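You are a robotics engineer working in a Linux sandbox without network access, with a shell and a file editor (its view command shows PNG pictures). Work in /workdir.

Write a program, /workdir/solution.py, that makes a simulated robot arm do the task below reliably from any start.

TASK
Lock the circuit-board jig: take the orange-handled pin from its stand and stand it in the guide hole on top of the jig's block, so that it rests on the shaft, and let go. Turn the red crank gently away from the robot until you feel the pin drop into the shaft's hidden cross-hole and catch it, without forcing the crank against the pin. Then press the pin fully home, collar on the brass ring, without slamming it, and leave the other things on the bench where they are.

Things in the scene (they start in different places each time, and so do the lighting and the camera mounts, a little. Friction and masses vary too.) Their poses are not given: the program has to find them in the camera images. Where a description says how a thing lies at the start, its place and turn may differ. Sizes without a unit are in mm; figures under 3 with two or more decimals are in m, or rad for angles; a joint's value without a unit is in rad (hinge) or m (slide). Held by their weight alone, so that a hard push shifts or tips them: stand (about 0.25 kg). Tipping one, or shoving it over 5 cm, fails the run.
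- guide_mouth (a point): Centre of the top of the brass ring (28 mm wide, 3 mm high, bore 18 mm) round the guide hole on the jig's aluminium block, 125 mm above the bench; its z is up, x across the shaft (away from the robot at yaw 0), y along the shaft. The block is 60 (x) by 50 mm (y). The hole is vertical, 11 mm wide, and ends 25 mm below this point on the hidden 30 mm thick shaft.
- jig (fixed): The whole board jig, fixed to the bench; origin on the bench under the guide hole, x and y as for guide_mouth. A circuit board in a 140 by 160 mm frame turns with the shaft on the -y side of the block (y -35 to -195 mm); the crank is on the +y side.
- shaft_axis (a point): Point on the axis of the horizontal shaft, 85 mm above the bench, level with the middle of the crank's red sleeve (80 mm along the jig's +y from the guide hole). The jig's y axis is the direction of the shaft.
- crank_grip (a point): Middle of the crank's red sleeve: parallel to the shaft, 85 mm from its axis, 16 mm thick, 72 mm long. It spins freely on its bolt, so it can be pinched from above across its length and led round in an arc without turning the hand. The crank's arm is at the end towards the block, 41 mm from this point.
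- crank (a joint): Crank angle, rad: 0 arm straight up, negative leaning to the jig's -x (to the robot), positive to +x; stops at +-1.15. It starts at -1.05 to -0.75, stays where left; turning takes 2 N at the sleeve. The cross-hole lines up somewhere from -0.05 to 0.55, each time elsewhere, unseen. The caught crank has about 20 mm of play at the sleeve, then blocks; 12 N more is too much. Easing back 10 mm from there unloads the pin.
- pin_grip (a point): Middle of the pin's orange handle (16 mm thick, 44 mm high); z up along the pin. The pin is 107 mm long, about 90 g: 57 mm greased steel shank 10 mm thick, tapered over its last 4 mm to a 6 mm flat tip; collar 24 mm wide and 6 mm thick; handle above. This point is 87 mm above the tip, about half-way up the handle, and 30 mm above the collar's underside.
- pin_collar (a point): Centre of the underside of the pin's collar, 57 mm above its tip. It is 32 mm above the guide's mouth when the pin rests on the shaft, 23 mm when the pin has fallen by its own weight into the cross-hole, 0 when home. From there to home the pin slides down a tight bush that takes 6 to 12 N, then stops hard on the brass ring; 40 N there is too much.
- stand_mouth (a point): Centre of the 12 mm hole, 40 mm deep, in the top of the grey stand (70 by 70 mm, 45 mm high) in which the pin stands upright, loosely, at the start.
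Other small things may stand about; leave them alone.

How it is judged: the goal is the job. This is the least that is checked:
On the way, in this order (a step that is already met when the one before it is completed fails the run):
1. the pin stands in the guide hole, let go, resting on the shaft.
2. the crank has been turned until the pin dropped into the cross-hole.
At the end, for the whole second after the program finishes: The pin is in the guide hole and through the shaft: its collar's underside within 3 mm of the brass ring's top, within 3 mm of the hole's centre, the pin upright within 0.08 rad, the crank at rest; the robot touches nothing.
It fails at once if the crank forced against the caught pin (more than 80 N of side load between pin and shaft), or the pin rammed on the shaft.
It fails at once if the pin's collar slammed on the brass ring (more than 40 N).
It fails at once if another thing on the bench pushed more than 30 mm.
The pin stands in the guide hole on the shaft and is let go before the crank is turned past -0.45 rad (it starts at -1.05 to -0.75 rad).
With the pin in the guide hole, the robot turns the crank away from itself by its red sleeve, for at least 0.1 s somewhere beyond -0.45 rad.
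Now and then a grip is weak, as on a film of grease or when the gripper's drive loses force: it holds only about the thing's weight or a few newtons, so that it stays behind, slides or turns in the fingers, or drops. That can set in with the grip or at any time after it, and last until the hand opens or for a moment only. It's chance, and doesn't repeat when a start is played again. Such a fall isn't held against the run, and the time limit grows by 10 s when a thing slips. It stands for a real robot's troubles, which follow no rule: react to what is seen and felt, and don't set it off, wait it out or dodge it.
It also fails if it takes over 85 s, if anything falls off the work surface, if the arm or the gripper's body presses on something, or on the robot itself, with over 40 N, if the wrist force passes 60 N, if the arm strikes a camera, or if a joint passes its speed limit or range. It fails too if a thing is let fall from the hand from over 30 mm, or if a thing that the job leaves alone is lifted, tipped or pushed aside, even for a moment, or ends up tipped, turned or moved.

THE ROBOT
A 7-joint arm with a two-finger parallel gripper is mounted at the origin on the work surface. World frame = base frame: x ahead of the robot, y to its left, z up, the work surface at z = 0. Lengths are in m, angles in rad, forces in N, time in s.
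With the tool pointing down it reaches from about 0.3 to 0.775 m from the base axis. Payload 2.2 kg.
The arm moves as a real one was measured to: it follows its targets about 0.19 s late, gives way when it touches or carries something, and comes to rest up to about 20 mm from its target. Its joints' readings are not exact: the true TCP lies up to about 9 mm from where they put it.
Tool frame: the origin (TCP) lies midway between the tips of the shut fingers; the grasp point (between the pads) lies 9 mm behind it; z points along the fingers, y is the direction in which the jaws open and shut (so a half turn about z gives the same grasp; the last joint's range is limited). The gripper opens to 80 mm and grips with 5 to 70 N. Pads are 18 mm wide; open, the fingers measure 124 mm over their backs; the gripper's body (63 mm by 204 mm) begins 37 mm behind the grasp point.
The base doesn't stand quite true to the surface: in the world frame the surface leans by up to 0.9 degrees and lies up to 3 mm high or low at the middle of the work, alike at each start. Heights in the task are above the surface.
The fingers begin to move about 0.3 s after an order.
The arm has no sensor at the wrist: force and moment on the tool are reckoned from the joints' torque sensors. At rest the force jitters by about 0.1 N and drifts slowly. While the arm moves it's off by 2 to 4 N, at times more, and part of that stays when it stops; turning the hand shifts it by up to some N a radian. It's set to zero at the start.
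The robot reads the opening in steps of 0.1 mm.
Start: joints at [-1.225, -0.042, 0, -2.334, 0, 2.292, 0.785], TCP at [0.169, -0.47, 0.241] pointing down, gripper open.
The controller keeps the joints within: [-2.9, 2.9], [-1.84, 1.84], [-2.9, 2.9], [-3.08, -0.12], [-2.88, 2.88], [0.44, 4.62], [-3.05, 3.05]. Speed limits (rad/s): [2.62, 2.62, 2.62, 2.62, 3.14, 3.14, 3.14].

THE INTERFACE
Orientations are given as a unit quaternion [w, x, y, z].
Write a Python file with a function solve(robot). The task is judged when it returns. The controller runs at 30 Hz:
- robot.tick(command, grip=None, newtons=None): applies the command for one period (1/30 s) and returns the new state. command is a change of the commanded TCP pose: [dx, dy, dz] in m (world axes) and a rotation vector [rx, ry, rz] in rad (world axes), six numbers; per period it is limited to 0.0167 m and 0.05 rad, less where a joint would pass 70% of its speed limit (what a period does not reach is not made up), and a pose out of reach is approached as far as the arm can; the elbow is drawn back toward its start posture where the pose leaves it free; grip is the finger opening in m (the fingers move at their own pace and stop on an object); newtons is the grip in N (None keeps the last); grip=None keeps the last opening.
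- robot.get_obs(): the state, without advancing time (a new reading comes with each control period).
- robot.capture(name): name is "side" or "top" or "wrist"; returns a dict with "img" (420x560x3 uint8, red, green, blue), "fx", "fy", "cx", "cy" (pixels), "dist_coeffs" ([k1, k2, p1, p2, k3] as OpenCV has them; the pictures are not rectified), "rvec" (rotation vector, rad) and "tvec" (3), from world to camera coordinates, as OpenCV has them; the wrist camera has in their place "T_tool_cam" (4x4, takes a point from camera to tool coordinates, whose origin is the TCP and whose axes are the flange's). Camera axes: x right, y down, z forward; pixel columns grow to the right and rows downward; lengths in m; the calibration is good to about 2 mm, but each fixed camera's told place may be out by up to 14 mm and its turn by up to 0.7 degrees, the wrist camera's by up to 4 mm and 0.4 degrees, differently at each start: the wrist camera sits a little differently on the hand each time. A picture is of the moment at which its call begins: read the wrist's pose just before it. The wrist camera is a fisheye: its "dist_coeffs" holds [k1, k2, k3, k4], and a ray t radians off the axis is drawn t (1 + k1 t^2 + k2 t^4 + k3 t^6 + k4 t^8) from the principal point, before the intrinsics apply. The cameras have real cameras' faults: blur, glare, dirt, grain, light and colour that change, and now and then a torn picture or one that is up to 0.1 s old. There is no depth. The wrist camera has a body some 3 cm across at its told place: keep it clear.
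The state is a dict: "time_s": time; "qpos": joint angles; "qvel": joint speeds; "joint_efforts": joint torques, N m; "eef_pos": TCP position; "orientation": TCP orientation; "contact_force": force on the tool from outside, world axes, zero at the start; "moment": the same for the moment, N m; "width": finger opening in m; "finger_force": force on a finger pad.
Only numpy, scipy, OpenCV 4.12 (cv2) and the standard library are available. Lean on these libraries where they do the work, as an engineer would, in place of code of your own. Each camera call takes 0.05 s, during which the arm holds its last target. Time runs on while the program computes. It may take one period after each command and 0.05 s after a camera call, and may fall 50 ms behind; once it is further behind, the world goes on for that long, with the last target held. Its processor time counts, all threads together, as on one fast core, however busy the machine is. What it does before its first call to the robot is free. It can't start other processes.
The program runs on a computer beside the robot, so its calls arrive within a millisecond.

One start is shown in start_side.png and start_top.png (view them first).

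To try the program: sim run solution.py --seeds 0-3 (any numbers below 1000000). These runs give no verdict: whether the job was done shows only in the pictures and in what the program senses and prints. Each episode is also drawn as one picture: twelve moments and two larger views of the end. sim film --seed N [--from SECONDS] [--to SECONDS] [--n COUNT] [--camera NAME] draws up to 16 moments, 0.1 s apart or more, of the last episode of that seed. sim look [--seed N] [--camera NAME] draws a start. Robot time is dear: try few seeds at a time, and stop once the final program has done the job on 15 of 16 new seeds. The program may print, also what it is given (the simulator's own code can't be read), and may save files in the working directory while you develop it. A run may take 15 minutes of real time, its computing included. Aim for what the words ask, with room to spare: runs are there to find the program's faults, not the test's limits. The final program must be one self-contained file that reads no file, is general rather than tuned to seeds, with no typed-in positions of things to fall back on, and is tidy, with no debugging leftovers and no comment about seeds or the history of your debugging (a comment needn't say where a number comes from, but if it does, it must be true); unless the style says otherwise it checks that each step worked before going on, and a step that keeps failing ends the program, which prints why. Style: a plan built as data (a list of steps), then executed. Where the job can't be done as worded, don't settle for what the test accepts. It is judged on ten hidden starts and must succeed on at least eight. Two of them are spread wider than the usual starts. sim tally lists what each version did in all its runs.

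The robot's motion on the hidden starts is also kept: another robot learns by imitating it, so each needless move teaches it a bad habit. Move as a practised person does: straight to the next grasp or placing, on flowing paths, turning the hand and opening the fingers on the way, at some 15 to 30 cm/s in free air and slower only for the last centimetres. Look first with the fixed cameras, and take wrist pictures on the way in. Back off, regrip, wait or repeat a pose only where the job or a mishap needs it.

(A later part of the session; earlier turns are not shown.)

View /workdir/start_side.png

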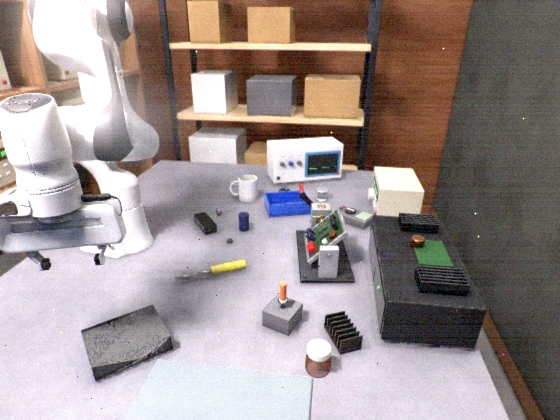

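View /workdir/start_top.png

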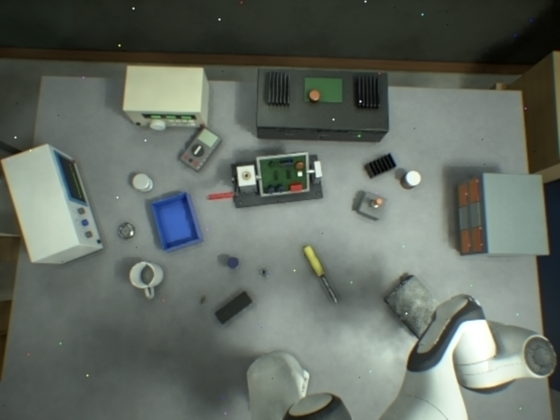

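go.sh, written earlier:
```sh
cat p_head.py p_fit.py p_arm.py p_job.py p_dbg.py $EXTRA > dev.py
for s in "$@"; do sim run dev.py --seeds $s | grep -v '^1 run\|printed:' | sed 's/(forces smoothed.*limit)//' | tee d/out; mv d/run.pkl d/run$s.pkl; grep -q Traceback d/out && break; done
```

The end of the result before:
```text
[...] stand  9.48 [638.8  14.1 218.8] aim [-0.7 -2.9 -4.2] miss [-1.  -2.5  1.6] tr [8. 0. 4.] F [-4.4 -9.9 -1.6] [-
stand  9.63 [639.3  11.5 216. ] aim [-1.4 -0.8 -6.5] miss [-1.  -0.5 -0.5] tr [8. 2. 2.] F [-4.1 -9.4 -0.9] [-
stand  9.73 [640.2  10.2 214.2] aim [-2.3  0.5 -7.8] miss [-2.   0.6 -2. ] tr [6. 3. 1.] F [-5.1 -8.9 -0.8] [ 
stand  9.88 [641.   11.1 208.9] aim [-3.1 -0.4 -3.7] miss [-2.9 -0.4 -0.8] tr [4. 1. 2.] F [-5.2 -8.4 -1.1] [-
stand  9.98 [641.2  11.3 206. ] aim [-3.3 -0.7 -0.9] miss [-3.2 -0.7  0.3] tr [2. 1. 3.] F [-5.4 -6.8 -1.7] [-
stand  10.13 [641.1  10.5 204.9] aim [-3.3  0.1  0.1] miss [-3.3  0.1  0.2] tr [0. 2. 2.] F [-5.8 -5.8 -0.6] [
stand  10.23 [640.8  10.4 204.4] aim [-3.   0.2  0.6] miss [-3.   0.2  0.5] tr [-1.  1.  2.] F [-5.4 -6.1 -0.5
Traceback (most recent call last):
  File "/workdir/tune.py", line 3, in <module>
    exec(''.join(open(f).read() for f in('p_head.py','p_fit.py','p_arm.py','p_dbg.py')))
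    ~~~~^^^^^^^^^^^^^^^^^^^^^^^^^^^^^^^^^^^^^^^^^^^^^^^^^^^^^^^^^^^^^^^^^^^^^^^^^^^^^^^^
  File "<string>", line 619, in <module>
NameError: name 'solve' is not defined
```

```bash
cd /workdir; sed -i "s/,'p_dbg.py')))/)));LOG,SHOTS,STEP=[],[],['']/" tune.py; python3 tune.py
```

```text
multiprocessing.pool.RemoteTraceback: 
"""
Traceback (most recent call last):
  File "/workdir/tune.py", line 24, in trial
    a.glide(lambda:[P+.17*UP,P+.06*UP,P],1.5,watch=w,end_speed=.02);rec(P,18)
    ~~~~~~~^^^^^^^^^^^^^^^^^^^^^^^^^^^^^^^^^^^^^^^^^^^^^^^^^^^^^^^^
  File "<string>", line 615, in glide
TypeError: trial.<locals>.<lambda>() missing 1 required positional argument: '_'
"""

The above exception was the direct cause of the following exception:

Traceback (most recent call last):
  File "/workdir/tune.py", line 33, in <module>
    for r in mp.Pool(4).map(trial,G):print(*r)
             ~~~~~~~~~~~~~~^^^^^^^^^
TypeError: trial.<locals>.<lambda>() missing 1 required positional argument: '_'
```

```bash
cd /workdir; sed -i "s/lambda _:/lambda:/" tune.py; python3 tune.py
```

```text
(0.6, 4.5, 0.09, 0, 0.001) [1.4 1.3 2.8 3.2 2.8 1.5 2.2 3.9 2.6 1.2 2.  3.1 1.5 1.6 2.2 3.7]
(0.6, 4.5, 0.09, 0.7, 0.001) [1.3 1.7 2.4 3.1 3.  1.8 2.2 3.9 2.6 1.8 1.9 3.  1.7 2.  2.2 3.7]
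(0.6, 4.5, 0.09, 1.5, 0.001) [1.1 2.3 2.4 3.3 2.8 2.5 2.9 4.  2.5 2.6 2.8 3.2 2.  2.7 2.9 3.7]
(0.6, 4.5, 0.09, 0.7, 0.002) [1.2 2.2 2.3 3.2 3.1 2.3 2.7 4.  2.5 2.5 2.7 3.1 1.9 2.6 2.8 3.7]
(0.6, 4.5, 0.09, 3, 0.0005) [1.2 2.2 2.4 3.3 2.8 2.5 2.9 4.  2.6 2.5 2.7 3.2 1.8 2.7 3.  3.6]
(0.8, 4.5, 0.11, 0, 0.001) [0.9 1.1 1.9 3.1 2.6 1.1 1.8 3.6 2.5 0.8 1.8 3.  0.8 1.2 2.  3.5]
(0.8, 4.5, 0.11, 0.7, 0.001) [1.3 0.9 1.4 3.  2.7 1.  1.4 3.6 2.3 1.  1.2 2.9 1.1 1.2 1.5 3.5]
(0.8, 4.5, 0.11, 1.5, 0.001) [1.2 1.5 1.6 3.  2.4 1.4 1.8 3.6 2.  1.7 1.9 2.9 1.3 1.9 2.  3.5]
(0.8, 4.5, 0.11, 0.7, 0.002) [1.1 2.  2.5 3.  2.4 1.2 1.7 3.6 2.2 1.5 1.8 2.9 1.2 1.7 1.9 3.5]
(0.8, 4.5, 0.11, 3, 0.0005) [1.  1.7 1.9 3.  2.1 1.5 2.  3.6 1.9 1.8 1.9 3.  1.2 1.9 2.1 3.4]
```

```bash
cd /workdir; python3 - <<'E'
s=open('p_arm.py').read()
s=s.replace("(miss + self.KS * np.r_[miss[:3].clip(-self.KW, self.KW), 0, 0, 0])","miss").replace("    KS, KW = 0, 0.001\n","").replace("0.6, 4.5, 0.09 ","0.7, 4.5, 0.10 ")
open('p_arm.py','w').write(s)
s=open('p_job.py').read()
s=s.replace("np.r_[goal[:2], high], goal]\n","np.r_[goal[:2], high], goal + 0.012 * UP, goal]\n")
s=s.replace("if off[2] > -0.004:","if off[2] > -0.006:").replace("entry = off  #DBG","entry = off if off[2] > -0.004 else entry  #DBG")
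s=s.replace('''        lean = 0.55
''','''        lean = max((0.6, 0.5, 0.4), key=lambda angle: min(hand_clearance(self.jig, grip, hand_pose(yaw, angle)), 0.02))
''').replace("            high = goal[2] + 0.053","            high = goal[2] + 0.05")
s=s.replace("arm.move_to(arm.aim + (depth + 0.014) * UP)","arm.move_to(arm.aim + (depth + 0.011) * UP)")
open('p_job.py','w').write(s)
E
sed -i 's/np.linalg.norm((self.pos - X\["p"\])\[:2\]) > 0.010/self.pos[2] - X["p"][2] > 0.115/' x_drop.py; EXTRA=x_drop.py bash go.sh 1 11 19
```

```text
seed 1: ran (40.91 s, 0.54 s of it while the program computed)
  peaks : {'wrist_N': 28.2, 'joint_speed': 0.67}
    cands [(0.204, [0.513, -0.42]), (0.043, [0.573, -0.369]), (0.03, [0.24, -0.543])]
    mount [1.  2.  0.1] 0.79
    weak 6.8 11.2 0.0
    7.0 s, carry the pin: the pin slipped out of the fingers
    lying [ 0.386 -0.637  0.011] [0.72 0.69 0.01] 0.8 0.31 [15.9, 5.2]
    lying [ 0.549 -0.286  0.012] [0.22 0.98 0.  ] 0.64 0.32 [22.4, 1.7]
    lying [ 0.549 -0.286  0.011] [0.22 0.98 0.  ] 0.61 0.32 [15.9, 1.6]
    lying [ 0.549 -0.286  0.01 ] [0.22 0.98 0.  ] 0.63 0.32 [19.3, 1.8]
    entry [-0.5  0.3 -3.3] depth 23.2 off [ -0.3   0.8 -23.2] [1.7 4.9 3.7] hold [-2.2 -0.7 -8.4] [-0.742  0.016 -0.671]
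    crank -0.868 -0.859 [-0.3 -0.2  0.7]
    caught 0.639 rise 4.1 push 6.2 True
    eased 12.6
    34.8 s, press the pin home: the hand met something on its way
    37.2 s, press the pin home: the hand met something on its way
    39.5 s, press the pin home: the hand met something on its way
    Giving up, because the hand met something on its way.
seed 1 drawn, picture: /workdir/pics/film_42_1.png
seed 11: ran (36.16 s, 0.51 s of it while the program computed)
  peaks : {'wrist_N': 14.37, 'joint_speed': 0.66}
    cands [(0.235, [0.534, 0.414])]
    mount [ 3.  -1.5 -2.2] 0.77
    weak 7.8 21.7 0.0
    8.0 s, carry the pin: the pin slipped out of the fingers
    lying [0.496 0.147 0.011] [-0.37 -0.93 -0.  ] 0.84 0.23 [32.3, 4.2]
    lying [0.497 0.15  0.009] [-0.36 -0.93 -0.01] 0.84 0.22 [32.6, 4.1]
    lying [0.496 0.146 0.009] [-0.36 -0.93 -0.01] 0.88 0.22 [29.1, 5.1]
    lying [0.496 0.149 0.008] [-0.38 -0.92 -0.02] 0.77 0.22 [24.2, 2.8]
    lying [0.496 0.147 0.01 ] [-0.37 -0.93 -0.01] 0.85 0.23 [36.4, 4.5]
    lying [0.496 0.146 0.01 ] [-0.37 -0.93 -0.  ] 0.88 0.22 [36.6, 3.2]
    entry [-0.1  0.6 -3.9] depth 23.9 off [ -0.4   1.5 -23.2] [0.9 1.2 5.1] hold [ 0.  -1.3 -4.4] [-0.803  0.004 -0.595]
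    crank -1.1 -1.123 [-1.6 -0.1 -0.9]
    caught 0.697 rise 3.8 push 3.7 True
    eased 12.4
    travel 22.8 stop 0.5 gap 0.0 sliding 7.0
    The jig is locked after 34.7 s.
seed 11 drawn, picture: /workdir/pics/film_43_11.png
seed 19: ran (11.12 s, 0.37 s of it while the program computed)
  peaks : {'wrist_N': 2.48, 'joint_speed': 0.28}
    cands [(0.233, [0.468, 0.327]), (0.059, [0.24, -0.543]), (0.024, [0.342, 0.423])]
    mount [ 0.4  1.5 -0.6] 0.86
    weak 6.9 7.1 45.0
    weak 7.1 7.0 70.0
    weak 7.4 20.2 0.0
    7.6 s, carry the pin: the pin slipped out of the fingers
    lying [0.495 0.163 0.008] [ 0.07 -1.   -0.  ] 0.65 0.22 [9.4, 3.3]
    lying [0.495 0.162 0.008] [ 0.1  -1.   -0.01] 0.75 0.21 [9.2, 3.2]
    9.8 s, pick up the fallen pin: the fallen pin lies too close to the jig to be picked up
    Giving up, because the fallen pin lies too close to the jig to be picked up.
seed 19 drawn, picture: /workdir/pics/film_44_19.png
```

```bash
cd /workdir; python3 lg.py 1 5 "take the cr" turn press | cut -c1-170 | head -70; python3 sh.py 11 | grep sleev | cut -c1-60,120-230; sim film --seed 1 --from 9 --to 36 --n 16
```

View /workdir/pics/film_42_1.png

```text
take t 23.47 [550.1  73.8 183.7] aim [-1.3  2.5 -0.9] miss [-0.7  0.3 -0.9] tr [ 2.  5. -2.] F [-4.5 11.4 -3. ] [ 191. -753.] w31.0 f0
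take t 23.68 [547.   78.  181.8] aim [-6.1 18.8  1.5] miss [0.4 2.1 1.1] tr [4. 7. 1.] F [-3.6  9.8 -4.2] [ 177. -745.] w45.5 f0
take t 23.90 [542.1 107.4 175.1] aim [-17.8  12.6   8.8] miss [-3.6 -8.   8.3] tr [-2. -8. 13.] F [-4.5 11.4 -5.9] [ 146. -634.] w45.9 f0
take t 24.12 [527.  124.  182.6] aim [-28.7   8.2   1.2] miss [-6.5 -3.2  1.3] tr [-12.  -3.   7.] F [-3.7 10.7 -2.4] [ 112. -437.] w45.9 f0
take t 24.28 [501.2 130.5 185.1] aim [-29.5   5.9  -6.5] miss [-1.3  0.5 -1.9] tr [-7. -1.  5.] F [-4.5 10.  -0.3] [  62. -273.] w45.9 f0
take t 24.50 [472.1 133.  180.2] aim [ -7.9   4.8 -20.3] miss [ 1.6  3.9 -4.5] tr [-6.  2.  1.] F [-4.3  9.4 -0.3] [ 16. -48.] w45.9 f0
take t 24.72 [458.3 135.9 163.7] aim [  6.3   2.  -17.7] miss [ 5.7  2.2 -4.2] tr [ 1. -1. -2.] F [-5.3 10.6  1.2] [ 3. 14.] w45.9 f0
take t 24.93 [459.5 135.7 146.3] aim [ 5.3  2.2 -8.3] miss [ 4.2  2.3 -0.8] tr [ 2.  6. -1.] F [-3.2  8.8  0.1] [ 1. 12.] w45.9 f0
take t 25.15 [461.1 138.8 137.2] aim [ 3.9 -0.8 -3.5] miss [ 3.5 -0.8  0. ] tr [ 6.  2. -3.] F [-3.4  9.3  0.5] [-1.  9.] w45.9 f0
take t 25.32 [463.1 138.2 134.5] aim [ 1.9 -0.2 -0.8] miss [ 1.9 -0.2 -0.2] tr [ 7.  5. -2.] F [-3.4 10.1  1.3] [-3.  7.] w45.9 f0
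take t 25.48 [464.5 138.  133. ] aim [ 0.5 -0.   0.7] miss [ 0.5 -0.   0.5] tr [ 7.  4. -2.] F [-3.9  9.8  0.5] [-2.  7.] w44.9 f0
take t 25.65 [465.4 138.8 133.6] aim [-0.4 -0.8  0.2] miss [-0.4 -0.8 -0. ] tr [ 7.  3. -2.] F [-3.8  9.9 -0. ] [0. 5.] w30.2 f0
take t 25.82 [465.6 137.9 133.5] aim [-0.6  0.1  0.3] miss [-0.6  0.1  0.2] tr [ 7.  3. -2.] F [-5.4  9.2  1.8] [1. 3.] w15.6 f25
turn t 25.98 [465.6 137.9 133.5] aim [1.6 0.6 5.6] miss [-0.3  0.2  1.2] tr [ 7.  3. -2.] F [-5.8  9.5  2.7] [1. 3.] w15.6 f25
turn t 26.15 [465.8 137.9 133.6] aim [ 7.3  2.  13.5] miss [1.7 0.7 5.3] tr [ 7.  3. -2.] F [-9.4  8.6  1.9] [1. 3.] w15.6 f25
turn t 26.32 [468.3 138.5 136.5] aim [13.5  3.6 17.9] miss [4.5 1.4 9.4] tr [ 7.  3. -2.] F [-8.6  7.8  1.5] [-1.  2.] w15.6 f25
turn t 26.48 [477.  140.5 145.1] aim [15.   4.1 15.1] miss [3.9 1.4 8.2] tr [ 7.  3. -2.] F [-5.4  8.  -4.7] [3. 4.] w15.6 f25
turn t 26.65 [488.8 143.1 153.1] aim [15.7  4.4  6.7] miss [2.5 1.2 5.4] tr [ 7.  3. -2.] F [-6.9  6.8 -0.1] [13.  7.] w15.6 f25
turn t 26.82 [499.7 145.6 158.3] aim [14.4  4.3  5.1] miss [3.  1.5 2.5] tr [ 7.  3. -2.] F [-7.2  6.3  1.5] [16.  7.] w15.6 f25
turn t 26.98 [510.1 147.9 161.6] aim [11.9  3.9  3. ] miss [2.8 1.7 1.5] tr [ 7.  3. -2.] F [-7.8  7.  -1.3] [17.  7.] w15.6 f25
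turn t 27.15 [519.3 150.  163.3] aim [8.7 3.3 0.7] miss [1.8 1.6 0.9] tr [ 7.  3. -2.] F [-6.7  5.7  0.1] [19.  7.] w15.6 f25
turn t 27.32 [526.7 151.6 163.8] aim [ 6.4  2.9 -0.2] miss [0.9 1.5 0.3] tr [ 7.  3. -2.] F [-6.7  6.3 -0. ] [21.  7.] w15.6 f25
turn t 27.48 [532.6 152.9 163.8] aim [ 5.1  2.7 -1.2] miss [ 0.2  1.5 -0.1] tr [ 7.  3. -2.] F [-6.8  6.3  0.1] [23.  7.] w15.6 f25
turn t 27.65 [537.8 154.1 163.4] aim [ 4.5  2.6 -1.6] miss [-0.4  1.4 -0.6] tr [ 7.  3. -2.] F [-7.1  7.1  0.8] [24.  7.] w15.6 f25
turn t 27.82 [542.6 155.1 162.7] aim [ 4.2  2.6 -1.3] miss [-0.7  1.5 -0.8] tr [ 7.  3. -2.] F [-6.4  7.6  1.8] [25.  7.] w15.6 f25
turn t 27.98 [547.2 156.1 161.8] aim [ 4.1  2.7 -1.6] miss [-0.7  1.5 -0.5] tr [ 7.  3. -2.] F [-6.2  8.4  0.9] [24.  7.] w15.6 f25
turn t 28.15 [551.8 157.2 160.6] aim [ 3.7  2.7 -2. ] miss [-1.   1.6 -0.4] tr [ 7.  3. -2.] F [-5.   7.9  1.3] [25.  7.] w15.6 f25
turn t 28.32 [556.3 158.2 159.2] aim [ 3.4  2.7 -2.5] miss [-1.1  1.6 -0.4] tr [ 7.  3. -2.] F [-4.3  7.5  0.7] [25.  6.] w15.6 f25
turn t 28.48 [560.7 159.1 157.5] aim [ 3.2  2.8 -2.7] miss [-1.3  1.7 -0.5] tr [ 7.  3. -2.] F [-4.6  6.3  1.6] [26.  6.] w15.6 f25
turn t 28.65 [564.9 160.  155.6] aim [ 2.9  2.8 -3.1] miss [-1.4  1.8 -0.6] tr [ 7.  3. -2.] F [-5.2  6.6  0.6] [26.  6.] w15.6 f25
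turn t 28.82 [569.1 161.  153.4] aim [ 2.3  2.8 -3.9] miss [-1.6  1.8 -0.8] tr [ 7.  3. -2.] F [-4.5  6.6  0.5] [26.  6.] w15.6 f25
turn t 28.98 [572.8 161.8 151.1] aim [ 2.2  2.8 -4.4] miss [-1.7  1.9 -1.3] tr [ 7.  3. -2.] F [-4.9  7.5  0.8] [27.  6.] w15.6 f25
turn t 29.15 [575.4 162.3 149.3] aim [ 3.4  3.2 -5. ] miss [-0.7  2.2 -2.3] tr [ 7.  3. -2.] F [-5.4  8.5  1.9] [25.  5.] w15.6 f25
turn t 29.32 [577.3 162.7 148. ] aim [ 5.1  3.7 -6.5] miss [ 1.1  2.7 -3.5] tr [ 7.  3. -2.] F [-8.   7.7  3.1] [21.  4.] w15.6 f25
turn t 29.48 [579.  163.1 146.7] aim [-4.8  1.3  1.2] miss [ 1.2  2.8 -3.5] tr [ 7.  3. -2.] F [-7.9  7.9  4.9] [18.  3.] w15.6 f25
turn t 29.65 [579.  163.1 146.7] aim [-10.8  -0.2   5.5] miss [-3.2  1.7 -0.1] tr [ 7.  3. -2.] F [-6.9  7.9  2.7] [18.  3.] w15.6 f25
turn t 29.82 [578.7 163.  146.9] aim [-17.1  -1.7   8.4] miss [-9.4  0.2  4.2] tr [ 7.  3. -2.] F [-5.7  8.1  1.2] [18.  3.] w15.6 f25
turn t 29.98 [576.3 162.5 148.7] aim [-21.5  -2.8   9.2] miss [-13.9  -1.    6.2] tr [ 7.  3. -2.] F [-3.1  8.6 -0.2] [17.  3.] w15.6 f25
turn t 30.15 [572.4 161.6 151.3] aim [-20.3  -2.6   7.6] miss [-16.5  -1.7   6.3] tr [ 7.  3. -2.] F [-2.7  9.  -0.5] [17.  3.] w15.6 f25
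turn t 30.32 [569.4 161.  153.1] aim [-17.3  -1.9   5.9] miss [-16.9  -1.8   5.8] tr [ 7.  3. -2.] F [-2.4  9.9 -1.6] [16.  3.] w15.6 f25
turn t 30.48 [567.1 161.6 152.8] aim [-15.   -2.6   6.2] miss [-15.4  -2.6   6.3] tr [ 7.  3. -2.] F [-3.5 11.8 -0.9] [14.  4.] w24.8 f0
press  30.65 [565.8 162.7 152.4] aim [ 0.6 -1.  11.1] miss [ 0.7 -0.8  1.8] tr [8. 2. 1.] F [-4.1 11.5 -1.1] [12.  4.] w41.2 f0
press  30.82 [569.7 162.2 159.2] aim [-4.  -3.8 31. ] miss [-3.3 -0.9  5.4] tr [2. 2. 6.] F [-3.1 10.2 -1.3] [5. 2.] w45.8 f0
press  30.98 [572.1 160.5 181.2] aim [ -9.8 -17.   40.3] miss [-6.7 -3.5  7. ] tr [-3. -3. 11.] F [-2.7  9.2 -1.2] [0. 1.] w45.9 f0
press  31.15 [569.1 147.3 219.3] aim [-12.5 -28.8  12.6] miss [-6.8 -3.6 -4.8] tr [-7. -4. -2.] F [-5.4 11.4  0.9] [2. 0.] w44.9 f0
press  31.32 [561.4 120.3 234.4] aim [ -9.5 -22.6  -2.8] miss [-4.   2.  -5.3] tr [-7.  2.  1.] F [-5.8  7.1  0.2] [5. 1.] w30.2 f0
press  31.48 [552.3  99.  230.9] aim [ -3.4 -14.6  -2.2] miss [0.4 2.4 1.5] tr [-6.  0.  5.] F [-4.8  7.4 -0. ] [-10.  -2.] w13.7 f0
press  31.65 [548.   86.5 230.5] aim [-0.8 -9.4 -7.1] miss [ 1.3 -0.2 -0.9] tr [-6. -1. -0.] F [-5.9  9.6  1.2] [-13.  -3.] w0.9 f0
press  31.82 [544.7  77.1 223.9] aim [ 2.1 -1.7 -6. ] miss [2.7 0.9 0.4] tr [-4.  1.  3.] F [-6.9  9.  -0.1] [-8. -2.] w0.4 f0
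press  31.98 [543.6  76.  220.5] aim [ 3.3 -0.5 -8.4] miss [ 3.2 -0.8 -2. ] tr [-2. -1. -2.] F [-6.  10.4  0.5] [-4. -2.] w0.4 f0
press  32.15 [542.9  75.1 215.5] aim [ 4.   0.3 -9.2] miss [ 3.8 -0.2 -2.9] tr [ 2.  0. -3.] F [-6.6  9.4  0.3] [-1. -2.] w0.4 f0
press  32.32 [545.2  74.9 208.2] aim [ 1.6  0.6 -7.8] miss [ 1.5  0.3 -1.4] tr [ 0.  0. -3.] F [-5.9  8.8  1. ] [ 4. -2.] w0.4 f0
press  32.48 [545.5  74.6 201.1] aim [ 1.4  0.9 -6.5] miss [ 1.4  0.9 -0.2] tr [ 2.  1. -3.] F [-6.2  9.8  6.2] [-1. -4.] w0.4 f3
press  32.65 [547.9  74.5 200.8] aim [ -1.    1.  -12.1] miss [-1.   1.  -5.7] tr [ 1.  1. -3.] F [-6.9  9.   5.7] [ 9. -2.] w0.4 f2
press  32.82 [548.5  74.7 200.3] aim [ -1.7   0.8 -17.4] miss [ -1.7   0.8 -11. ] tr [ 1.  1. -3.] F [-7.   9.4  6.9] [11. -2.] w0.4 f3
press  32.98 [548.7  74.7 196.2] aim [ -1.8   0.8 -19.2] miss [ -1.8   0.8 -12.8] tr [ 0.  1. -3.] F [-6.3  8.3  8. ] [10. -2.] w0.4 f3
press  33.15 [548.7  74.8 189.7] aim [ -1.9   0.6 -18.5] miss [ -1.9   0.6 -12.2] tr [-0.  1. -3.] F [-6.5  8.3  6.7] [ 8. -2.] w0.4 f3
press  33.32 [549.4  75.  184.6] aim [ -2.6   0.4 -17.5] miss [ -2.6   0.4 -12.6] tr [-1.  1. -3.] F [-5.7  8.5  9.1] [ 8. -2.] w0.4 f4
press  33.48 [549.9  75.1 182.4] aim [ -3.    0.4 -18.9] miss [ -3.    0.4 -14.9] tr [-2.  1. -3.] F [-5.9  8.2  9.3] [ 9. -2.] w0.4 f4
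press  33.65 [550.2  75.3 180.7] aim [ -3.3   0.2 -20.9] miss [ -3.3   0.2 -17.1] tr [-2.  2. -3.] F [-5.7  8.1  9.9] [ 9. -2.] w0.4 f4
press  33.82 [550.5  75.4 178.3] aim [ -3.7   0.  -22.2] miss [ -3.7   0.  -18.3] tr [-3.  1. -3.] F [-6.   8.7 13.2] [ 9. -1.] w0.4 f7
press  33.98 [550.6  75.5 178.2] aim [ -3.7  -0.  -25.8] miss [ -3.7  -0.  -21.8] tr [-4.  2. -3.] F [-6.9  8.6 14.6] [10. -1.] w0.4 f7
press  34.15 [550.5  75.5 178.2] aim [ -3.7  -0.  -29.4] miss [ -3.7  -0.  -25.4] tr [-4.  2. -3.] F [-6.5  8.6 15.5] [ 9. -1.] w0.4 f8
press  34.32 [550.7  75.5 178.3] aim [-3.8 -0.   4.5] miss [-3.8 -0.   0.3] tr [-3. -0. -2.] F [-7.7  8.3 14.5] [10. -0.] w0.4 f7
press  34.48 [550.4  75.5 179.3] aim [  0.8   0.2 -12.3] miss [ 0.5  0.1 -1.6] tr [0. 0. 0.] F [-6.3  7.9 -0. ] [10. -0.] w0.4 f0
press  34.65 [549.9  75.2 178.5] aim [  1.3   0.5 -11.6] miss [ 1.2  0.4 -7. ] tr [0. 0. 0.] F [-7.9  8.6  8.5] [ 7. -0.] w0.4 f3
press  34.82 [549.8  75.2 178.5] aim [  1.4   0.5 -11.6] miss [  1.3   0.5 -10.8] tr [0. 0. 0.] F [-8.1  8.3  8.5] [ 7. -0.] w0.4 f4
press  34.98 [549.8  75.2 178.5] aim [  1.4   0.5 -15.2] miss [  1.4   0.5 -12.6] tr [1. 0. 0.] F [-8.1  8.5  8.6] [ 7. -0.] w0.4 f4
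press  35.15 [549.8  75.2 178.5] aim [  1.4   0.5 -18.9] miss [  1.4   0.5 -15.1] tr [1. 0. 0.] F [-8.2  8.4  9.8] [7. 0.] w0.4 f4
press  35.32 [549.8  75.2 178.4] aim [  1.4   0.5 -22.4] miss [  1.4   0.5 -18.4] tr [1. 0. 0.] F [-8.8  8.4 11.8] [7. 0.] w0.4 f5
49 carry the pin 18.98 v0.19 [528.  65. 270.] | held [-0.5 -1.00 | sleev [495.7  -8.6 135.2] 0.74
50 carry the pin 19.23 v0.22 [543.  26. 272.] | held [-0.2 -1.00 | sleev [486.1 -24.9 110.7] 0.81
51 carry the pin 19.48 v0.25 [570. -30. 272.] | held [-0.  -1.00 | sleev [486.9 -15.1 119.1] 0.67
64 take the crank 23.00 v0.12 [568. -25. 187.] | sleev [486.
65 take the crank 23.25 v0.16 [528. -15. 192.] | sleev [486.
66 take the crank 23.50 v0.14 [494. -10. 183.] | sleev [488.
67 take the crank 23.75 v0.11 [487. -13. 160.] | sleev [488.
68 take the crank 24.00 v0.08 [487.  -8. 132.] | sleev [488.
picture: /workdir/pics/part_1_1.png
```

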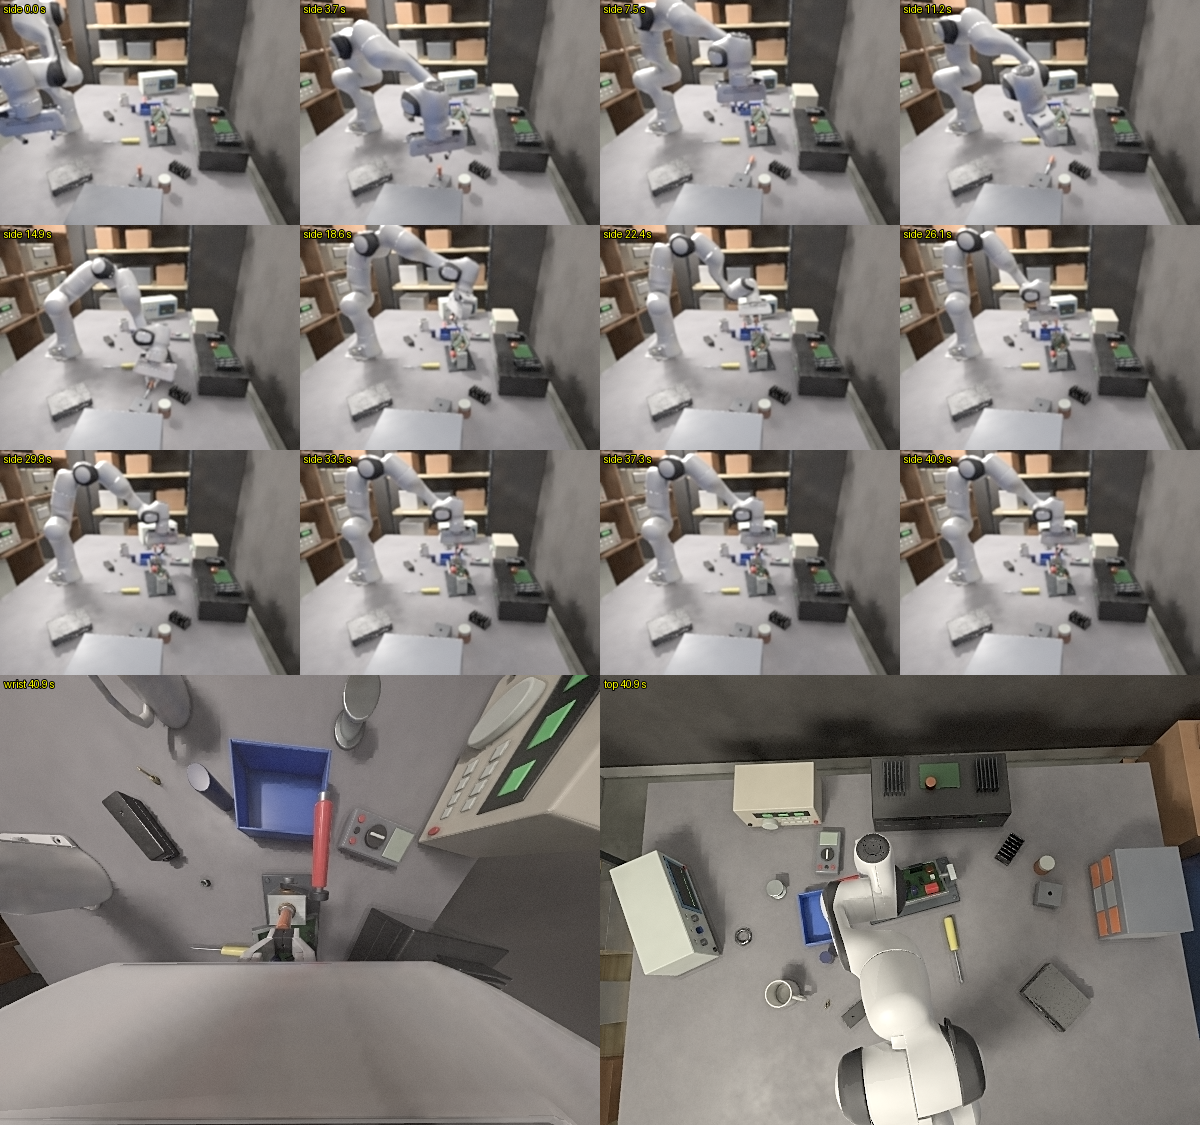

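```bash
cd /workdir; python3 - <<'E'
s=open('p_arm.py').read()
s=s.replace('''            if np.linalg.norm(self.force() - rest) > BUMP_N:
''','''            heading = unit(self.aim - self.pos)
            if (rest - self.force()) @ heading > BUMP_N:
''').replace("self.pos + 0.012 * unit(self.force() - rest)","self.pos - 0.012 * heading")
a=s.index("        pace = np.min");b=s.index("        rest, clock")
s=s[:a]+'''        pace = np.minimum(np.sqrt(0.8 / (bend + 1e-6)), 1.3 * ds / (np.linalg.norm(turn) * np.diff(turned) + 1e-9))
        pace = np.min([ndimage.uniform_filter1d(pace.clip(max=0.28), 13), np.sqrt(1.8 * done),
                       start_speed + 1.8 * done, end_speed + 2.5 * (s[-1] - done)], axis=0)
        times = np.r_[0, np.cumsum(ds / pace)]
'''+s[b:]
s=s.replace("u = np.linspace(0, 1, 120)","u = np.linspace(0, 1, 200) ** 1.5")
open('p_arm.py','w').write(s)
s=open('p_job.py').read()
s=s.replace("np.arange(-1.1, 1.1, 0.004)","np.arange(-1.06, 1.1, 0.004)")
s=s.replace('''                track.add(view, seen[0])
''','''                track.add(view, seen[0])
            if len(track.sightings) < 2 and arm.aim[2] < 0.09:
                raise StepFailed("the fallen pin is not where it seemed to be", "find the pin again")
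''')
open('p_job.py','w').write(s)
s=open('p_fit.py').read()
s=s.replace('''        if share > max(best, 0.5):
            best, pose = share, (grip, R)''','''        score = share * shank_contrast(view, middle, axis) / (shank_contrast(view, middle, -axis) + 1)
        if share > 0.5 and score > best and abs(np.hypot(*grip[:2]) - REACH_CENTRE[0]) < 0.2:
            best, pose = score, (grip, R)''')
open('p_fit.py','w').write(s)
E
mkdir -p lk; for s in $(seq 100 179); do for c in top side; do f=$(sim look --seed $s --camera $c | sed 's/picture: //'); mv $f lk/$c$s.png; done; done
cat > t7.py <<'E'
exec(open('p_head.py').read())
import pickle
d=pickle.load(open('d/cap3.pkl','rb'));I=[]
for s in range(100,180):
    top=View(dict(d['top'][0],img=cv2.imread(f'lk/top{s}.png')[...,::-1]));side=View(dict(d['side'][0],img=cv2.imread(f'lk/side{s}.png')[...,::-1]))
    j=find_jig(top);print(s,round(j.score,2),round(j.yaw,2),end=' ');P=find_pin(top,side,j)
    u=top.project(P[0]);I.append(cv2.resize(cv2.getRectSubPix(top.img.astype('u1'),(50,50),tuple(map(float,u)))[...,::-1],None,fx=2.5,fy=2.5))
cv2.imwrite('b.png',np.vstack([np.hstack(I[i:i+10]) for i in range(0,80,10)]))
E
python3 t7.py | cut -c1-80
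```

View /workdir/b.png

```text
100 1.76 -0.2 cands [(0.16, [0.495, 0.351]), (0.097, [0.24, -0.555]), (0.041, [0
101 1.81 0.04 cands [(0.062, [0.63, -0.375]), (0.019, [0.315, -0.384]), (0.017, 
102 1.85 0.12 cands [(0.052, [0.24, -0.534]), (0.045, [0.576, -0.345]), (0.025, 
103 1.77 0.24 cands [(0.103, [0.384, 0.372]), (0.044, [0.24, -0.549]), (0.016, [
104 1.82 -0.2 cands [(0.09, [0.528, 0.465]), (0.026, [0.588, -0.354]), (0.023, [
105 1.73 -0.04 cands [(0.261, [0.552, -0.465]), (0.06, [0.24, -0.6]), (0.03, [0.
106 1.89 0.0 cands [(0.122, [0.42, 0.369]), (0.045, [0.24, -0.564]), (0.034, [0.
107 1.79 0.12 cands [(0.275, [0.444, -0.351]), (0.039, [0.24, -0.525]), (0.038, 
108 1.79 -0.08 cands [(0.267, [0.423, -0.432]), (0.03, [0.411, 0.483]), (0.026, 
109 1.84 -0.08 cands [(0.254, [0.567, 0.372]), (0.028, [0.597, -0.228]), (0.028,
110 1.82 -0.04 cands [(0.188, [0.537, 0.387]), (0.037, [0.564, -0.357]), (0.021,
111 1.86 0.12 cands [(0.241, [0.546, 0.285]), (0.032, [0.546, -0.36]), (0.028, [
112 1.82 -0.04 cands [(0.196, [0.579, 0.249]), (0.076, [0.24, -0.564]), (0.025, 
113 1.8 0.08 cands [(0.27, [0.537, -0.423]), (0.042, [0.615, -0.366]), (0.041, [
114 1.82 0.08 cands [(0.217, [0.444, 0.255]), (0.041, [0.549, -0.336]), (0.038, 
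115 1.82 0.16 cands [(0.27, [0.402, -0.402]), (0.036, [0.558, -0.33]), (0.025, [
116 1.8 0.28 cands [(0.252, [0.426, -0.45]), (0.035, [0.24, -0.588]), (0.019, [0
117 1.86 -0.04 cands [(0.153, [0.558, -0.435]), (0.036, [0.732, 0.273]), (0.033,
118 1.79 -0.08 cands [(0.215, [0.603, -0.432]), (0.023, [0.531, -0.231]), (0.018
119 1.78 -0.16 cands [(0.245, [0.582, 0.174]), (0.045, [0.6, -0.381]), (0.032, [
120 1.84 -0.16 cands [(0.241, [0.417, 0.261]), (0.042, [0.24, -0.561]), (0.028, 
121 1.81 0.12 cands [(0.249, [0.396, -0.279]), (0.042, [0.585, -0.327]), (0.026,
122 1.87 -0.08 cands [(0.183, [0.414, 0.324]), (0.039, [0.609, -0.354]), (0.024,
123 1.88 -0.12 cands [(0.105, [0.57, -0.258]), (0.074, [0.24, -0.552]), (0.023, 
124 1.84 0.12 cands [(0.244, [0.531, 0.414]), (0.029, [0.579, -0.384]), (0.021, 
125 1.8 -0.08 cands [(0.239, [0.6, -0.24]), (0.028, [0.597, -0.327]), (0.022, [0
126 1.71 0.28 cands [(0.201, [0.36, 0.342]), (0.046, [0.597, -0.354]), (0.019, [
127 1.81 0.2 cands [(0.105, [0.339, 0.306]), (0.028, [0.534, -0.3]), (0.015, [0.
128 1.83 0.0 cands [(0.255, [0.414, 0.372]), (0.037, [0.624, -0.393]), (0.032, [
129 1.76 0.28 cands [(0.194, [0.453, -0.444]), (0.034, [0.579, -0.327]), (0.019,
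130 1.86 0.0 cands [(0.129, [0.399, 0.222]), (0.034, [0.546, -0.432]), (0.024, [
131 1.84 -0.12 cands [(0.263, [0.45, 0.351]), (0.057, [0.573, -0.354]), (0.046, 
132 1.88 0.24 cands [(0.094, [0.24, -0.606]), (0.072, [0.468, 0.228]), (0.025, [
133 1.79 -0.04 cands [(0.097, [0.516, -0.258]), (0.031, [0.585, -0.288]), (0.026
134 1.86 0.16 cands [(0.097, [0.384, 0.459]), (0.036, [0.24, -0.564]), (0.02, [0
135 1.87 0.28 cands [(0.183, [0.513, 0.42]), (0.05, [0.24, -0.567]), (0.026, [0.
136 1.76 -0.04 cands [(0.233, [0.492, -0.294]), (0.067, [0.24, -0.573]), (0.049,
137 1.83 0.12 cands [(0.225, [0.444, 0.318]), (0.026, [0.585, -0.456]), (0.025, 
138 1.87 0.24 cands [(0.272, [0.39, -0.405]), (0.067, [0.24, -0.543]), (0.042, [
139 1.78 -0.24 cands [(0.155, [0.6, -0.228]), (0.018, [0.543, -0.333]), (0.017, 
140 1.79 -0.16 cands [(0.097, [0.531, 0.411]), (0.039, [0.549, -0.291]), (0.019,
141 1.83 -0.12 cands [(0.217, [0.363, -0.303]), (0.034, [0.6, -0.411]), (0.032, 
142 1.82 0.28 cands [(0.103, [0.513, 0.369]), (0.087, [0.24, -0.594]), (0.032, [
143 1.83 0.08 cands [(0.042, [0.24, -0.624]), (0.024, [0.579, -0.462]), (0.023, 
144 1.81 -0.16 cands [(0.263, [0.504, -0.354]), (0.034, [0.591, -0.33]), (0.022,
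145 1.72 -0.16 cands [(0.23, [0.549, -0.27]), (0.035, [0.54, -0.369]), (0.016, [
146 1.84 0.12 cands [(0.158, [0.462, -0.288]), (0.04, [0.63, -0.321]), (0.021, [
147 1.86 0.04 cands [(0.09, [0.381, 0.309]), (0.038, [0.735, 0.273]), (0.029, [0
148 1.84 0.12 cands [(0.203, [0.477, -0.369]), (0.03, [0.594, -0.366]), (0.019, 
149 1.84 0.12 cands [(0.186, [0.363, -0.33]), (0.025, [0.615, -0.222]), (0.023, 
150 1.76 -0.16 cands [(0.189, [0.48, 0.435])]
151 1.88 -0.12 cands [(0.265, [0.507, -0.411]), (0.03, [0.579, -0.348]), (0.014,
152 1.84 0.04 cands [(0.239, [0.366, 0.237]), (0.049, [0.609, -0.474]), (0.02, [
153 1.76 0.2 cands [(0.26, [0.483, -0.285]), (0.034, [0.591, -0.363]), (0.023, [
154 1.84 -0.08 cands [(0.241, [0.567, -0.297]), (0.021, [0.726, 0.303]), (0.019,
155 1.84 -0.08 cands [(0.094, [0.384, -0.267]), (0.031, [0.576, -0.294]), (0.02,
156 1.83 0.04 cands [(0.097, [0.456, 0.345]), (0.05, [0.24, -0.591]), (0.02, [0.
157 1.83 -0.16 cands [(0.273, [0.507, -0.363]), (0.038, [0.582, -0.333]), (0.028
158 1.85 0.08 cands [(0.249, [0.396, -0.324]), (0.032, [0.51, -0.363]), (0.023, 
159 1.86 -0.08 cands [(0.242, [0.45, -0.273]), (0.042, [0.726, 0.264]), (0.041, 
160 1.82 0.04 cands [(0.122, [0.585, 0.381]), (0.041, [0.585, -0.303]), (0.032, 
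161 1.85 -0.08 cands [(0.259, [0.504, -0.393]), (0.023, [0.606, -0.414]), (0.023
162 1.84 0.16 cands [(0.201, [0.465, 0.195]), (0.026, [0.522, -0.498]), (0.019, 
163 1.86 0.24 cands [(0.184, [0.573, -0.369]), (0.035, [0.621, -0.402]), (0.031,
164 1.82 0.16 cands [(0.227, [0.477, 0.33]), (0.054, [0.24, -0.579]), (0.032, [0
165 1.86 0.2 cands [(0.234, [0.558, -0.192]), (0.034, [0.582, -0.333]), (0.027, 
166 1.83 -0.16 cands [(0.138, [0.438, 0.3]), (0.037, [0.606, -0.27]), (0.023, [0
167 1.84 0.0 cands [(0.173, [0.549, -0.375]), (0.041, [0.732, 0.273]), (0.032, [
168 1.82 -0.08 cands [(0.229, [0.483, -0.396]), (0.044, [0.561, -0.378]), (0.03,
169 1.86 0.08 cands [(0.214, [0.504, -0.246]), (0.036, [0.564, -0.327]), (0.035,
170 1.85 0.24 cands [(0.094, [0.432, 0.279]), (0.027, [0.285, 0.429]), (0.015, [
171 1.86 0.04 cands [(0.221, [0.438, 0.306]), (0.04, [0.573, -0.348]), (0.024, [
172 1.81 -0.04 cands [(0.248, [0.492, 0.282]), (0.032, [0.24, -0.615]), (0.027, 
173 1.87 0.04 cands [(0.18, [0.423, -0.207]), (0.037, [0.531, -0.291]), (0.018, 
174 1.84 0.0 cands [(0.148, [0.522, 0.252]), (0.036, [0.24, -0.603]), (0.03, [0.
175 1.84 0.16 cands [(0.2, [0.393, 0.213]), (0.04, [0.579, -0.363]), (0.025, [0.
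176 1.87 0.16 cands [(0.217, [0.522, -0.204]), (0.028, [0.588, -0.357]), (0.019,
177 1.84 0.04 cands [(0.098, [0.393, 0.162]), (0.023, [0.57, -0.351]), (0.022, [
178 1.86 0.16 cands [(0.19, [0.375, -0.348]), (0.021, [0.24, -0.534]), (0.019, [
179 1.88 -0.2 cands [(0.246, [0.489, -0.264]), (0.051, [0.54, -0.318]), (0.017,
```

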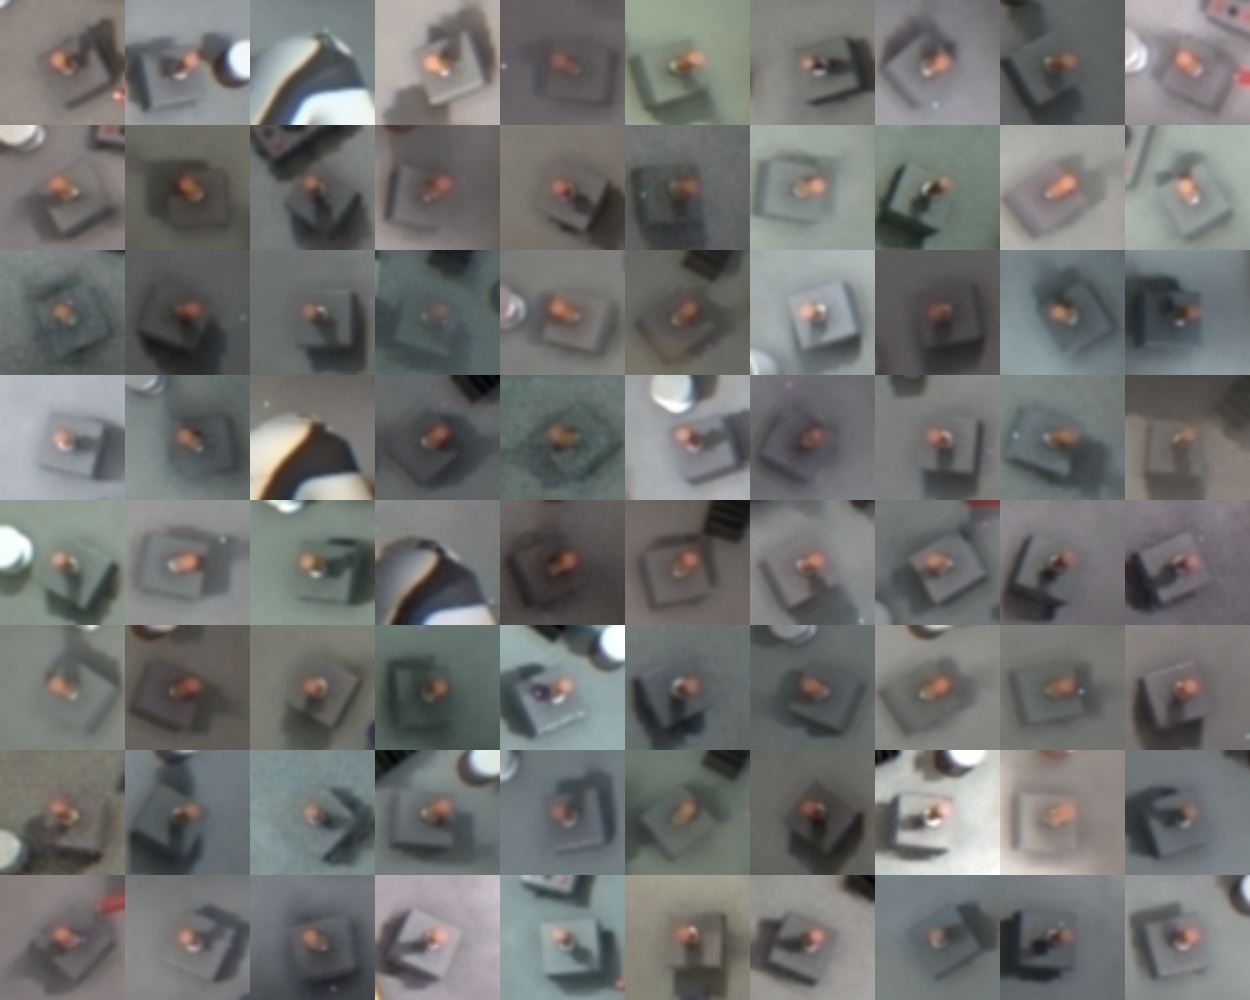

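```bash
cd /workdir; python3 -c "
import cv2,numpy as np
cv2.imwrite('a.png',np.vstack([np.hstack([cv2.resize(cv2.imread(f'lk/top{s}.png')[110:290,100:480],None,fx=2.5,fy=2.5),cv2.resize(cv2.imread(f'lk/side{s}.png')[160:385,130:430],None,fx=2,fy=2)]) for s in (101,102,132,143)]))"
```

View /workdir/a.png

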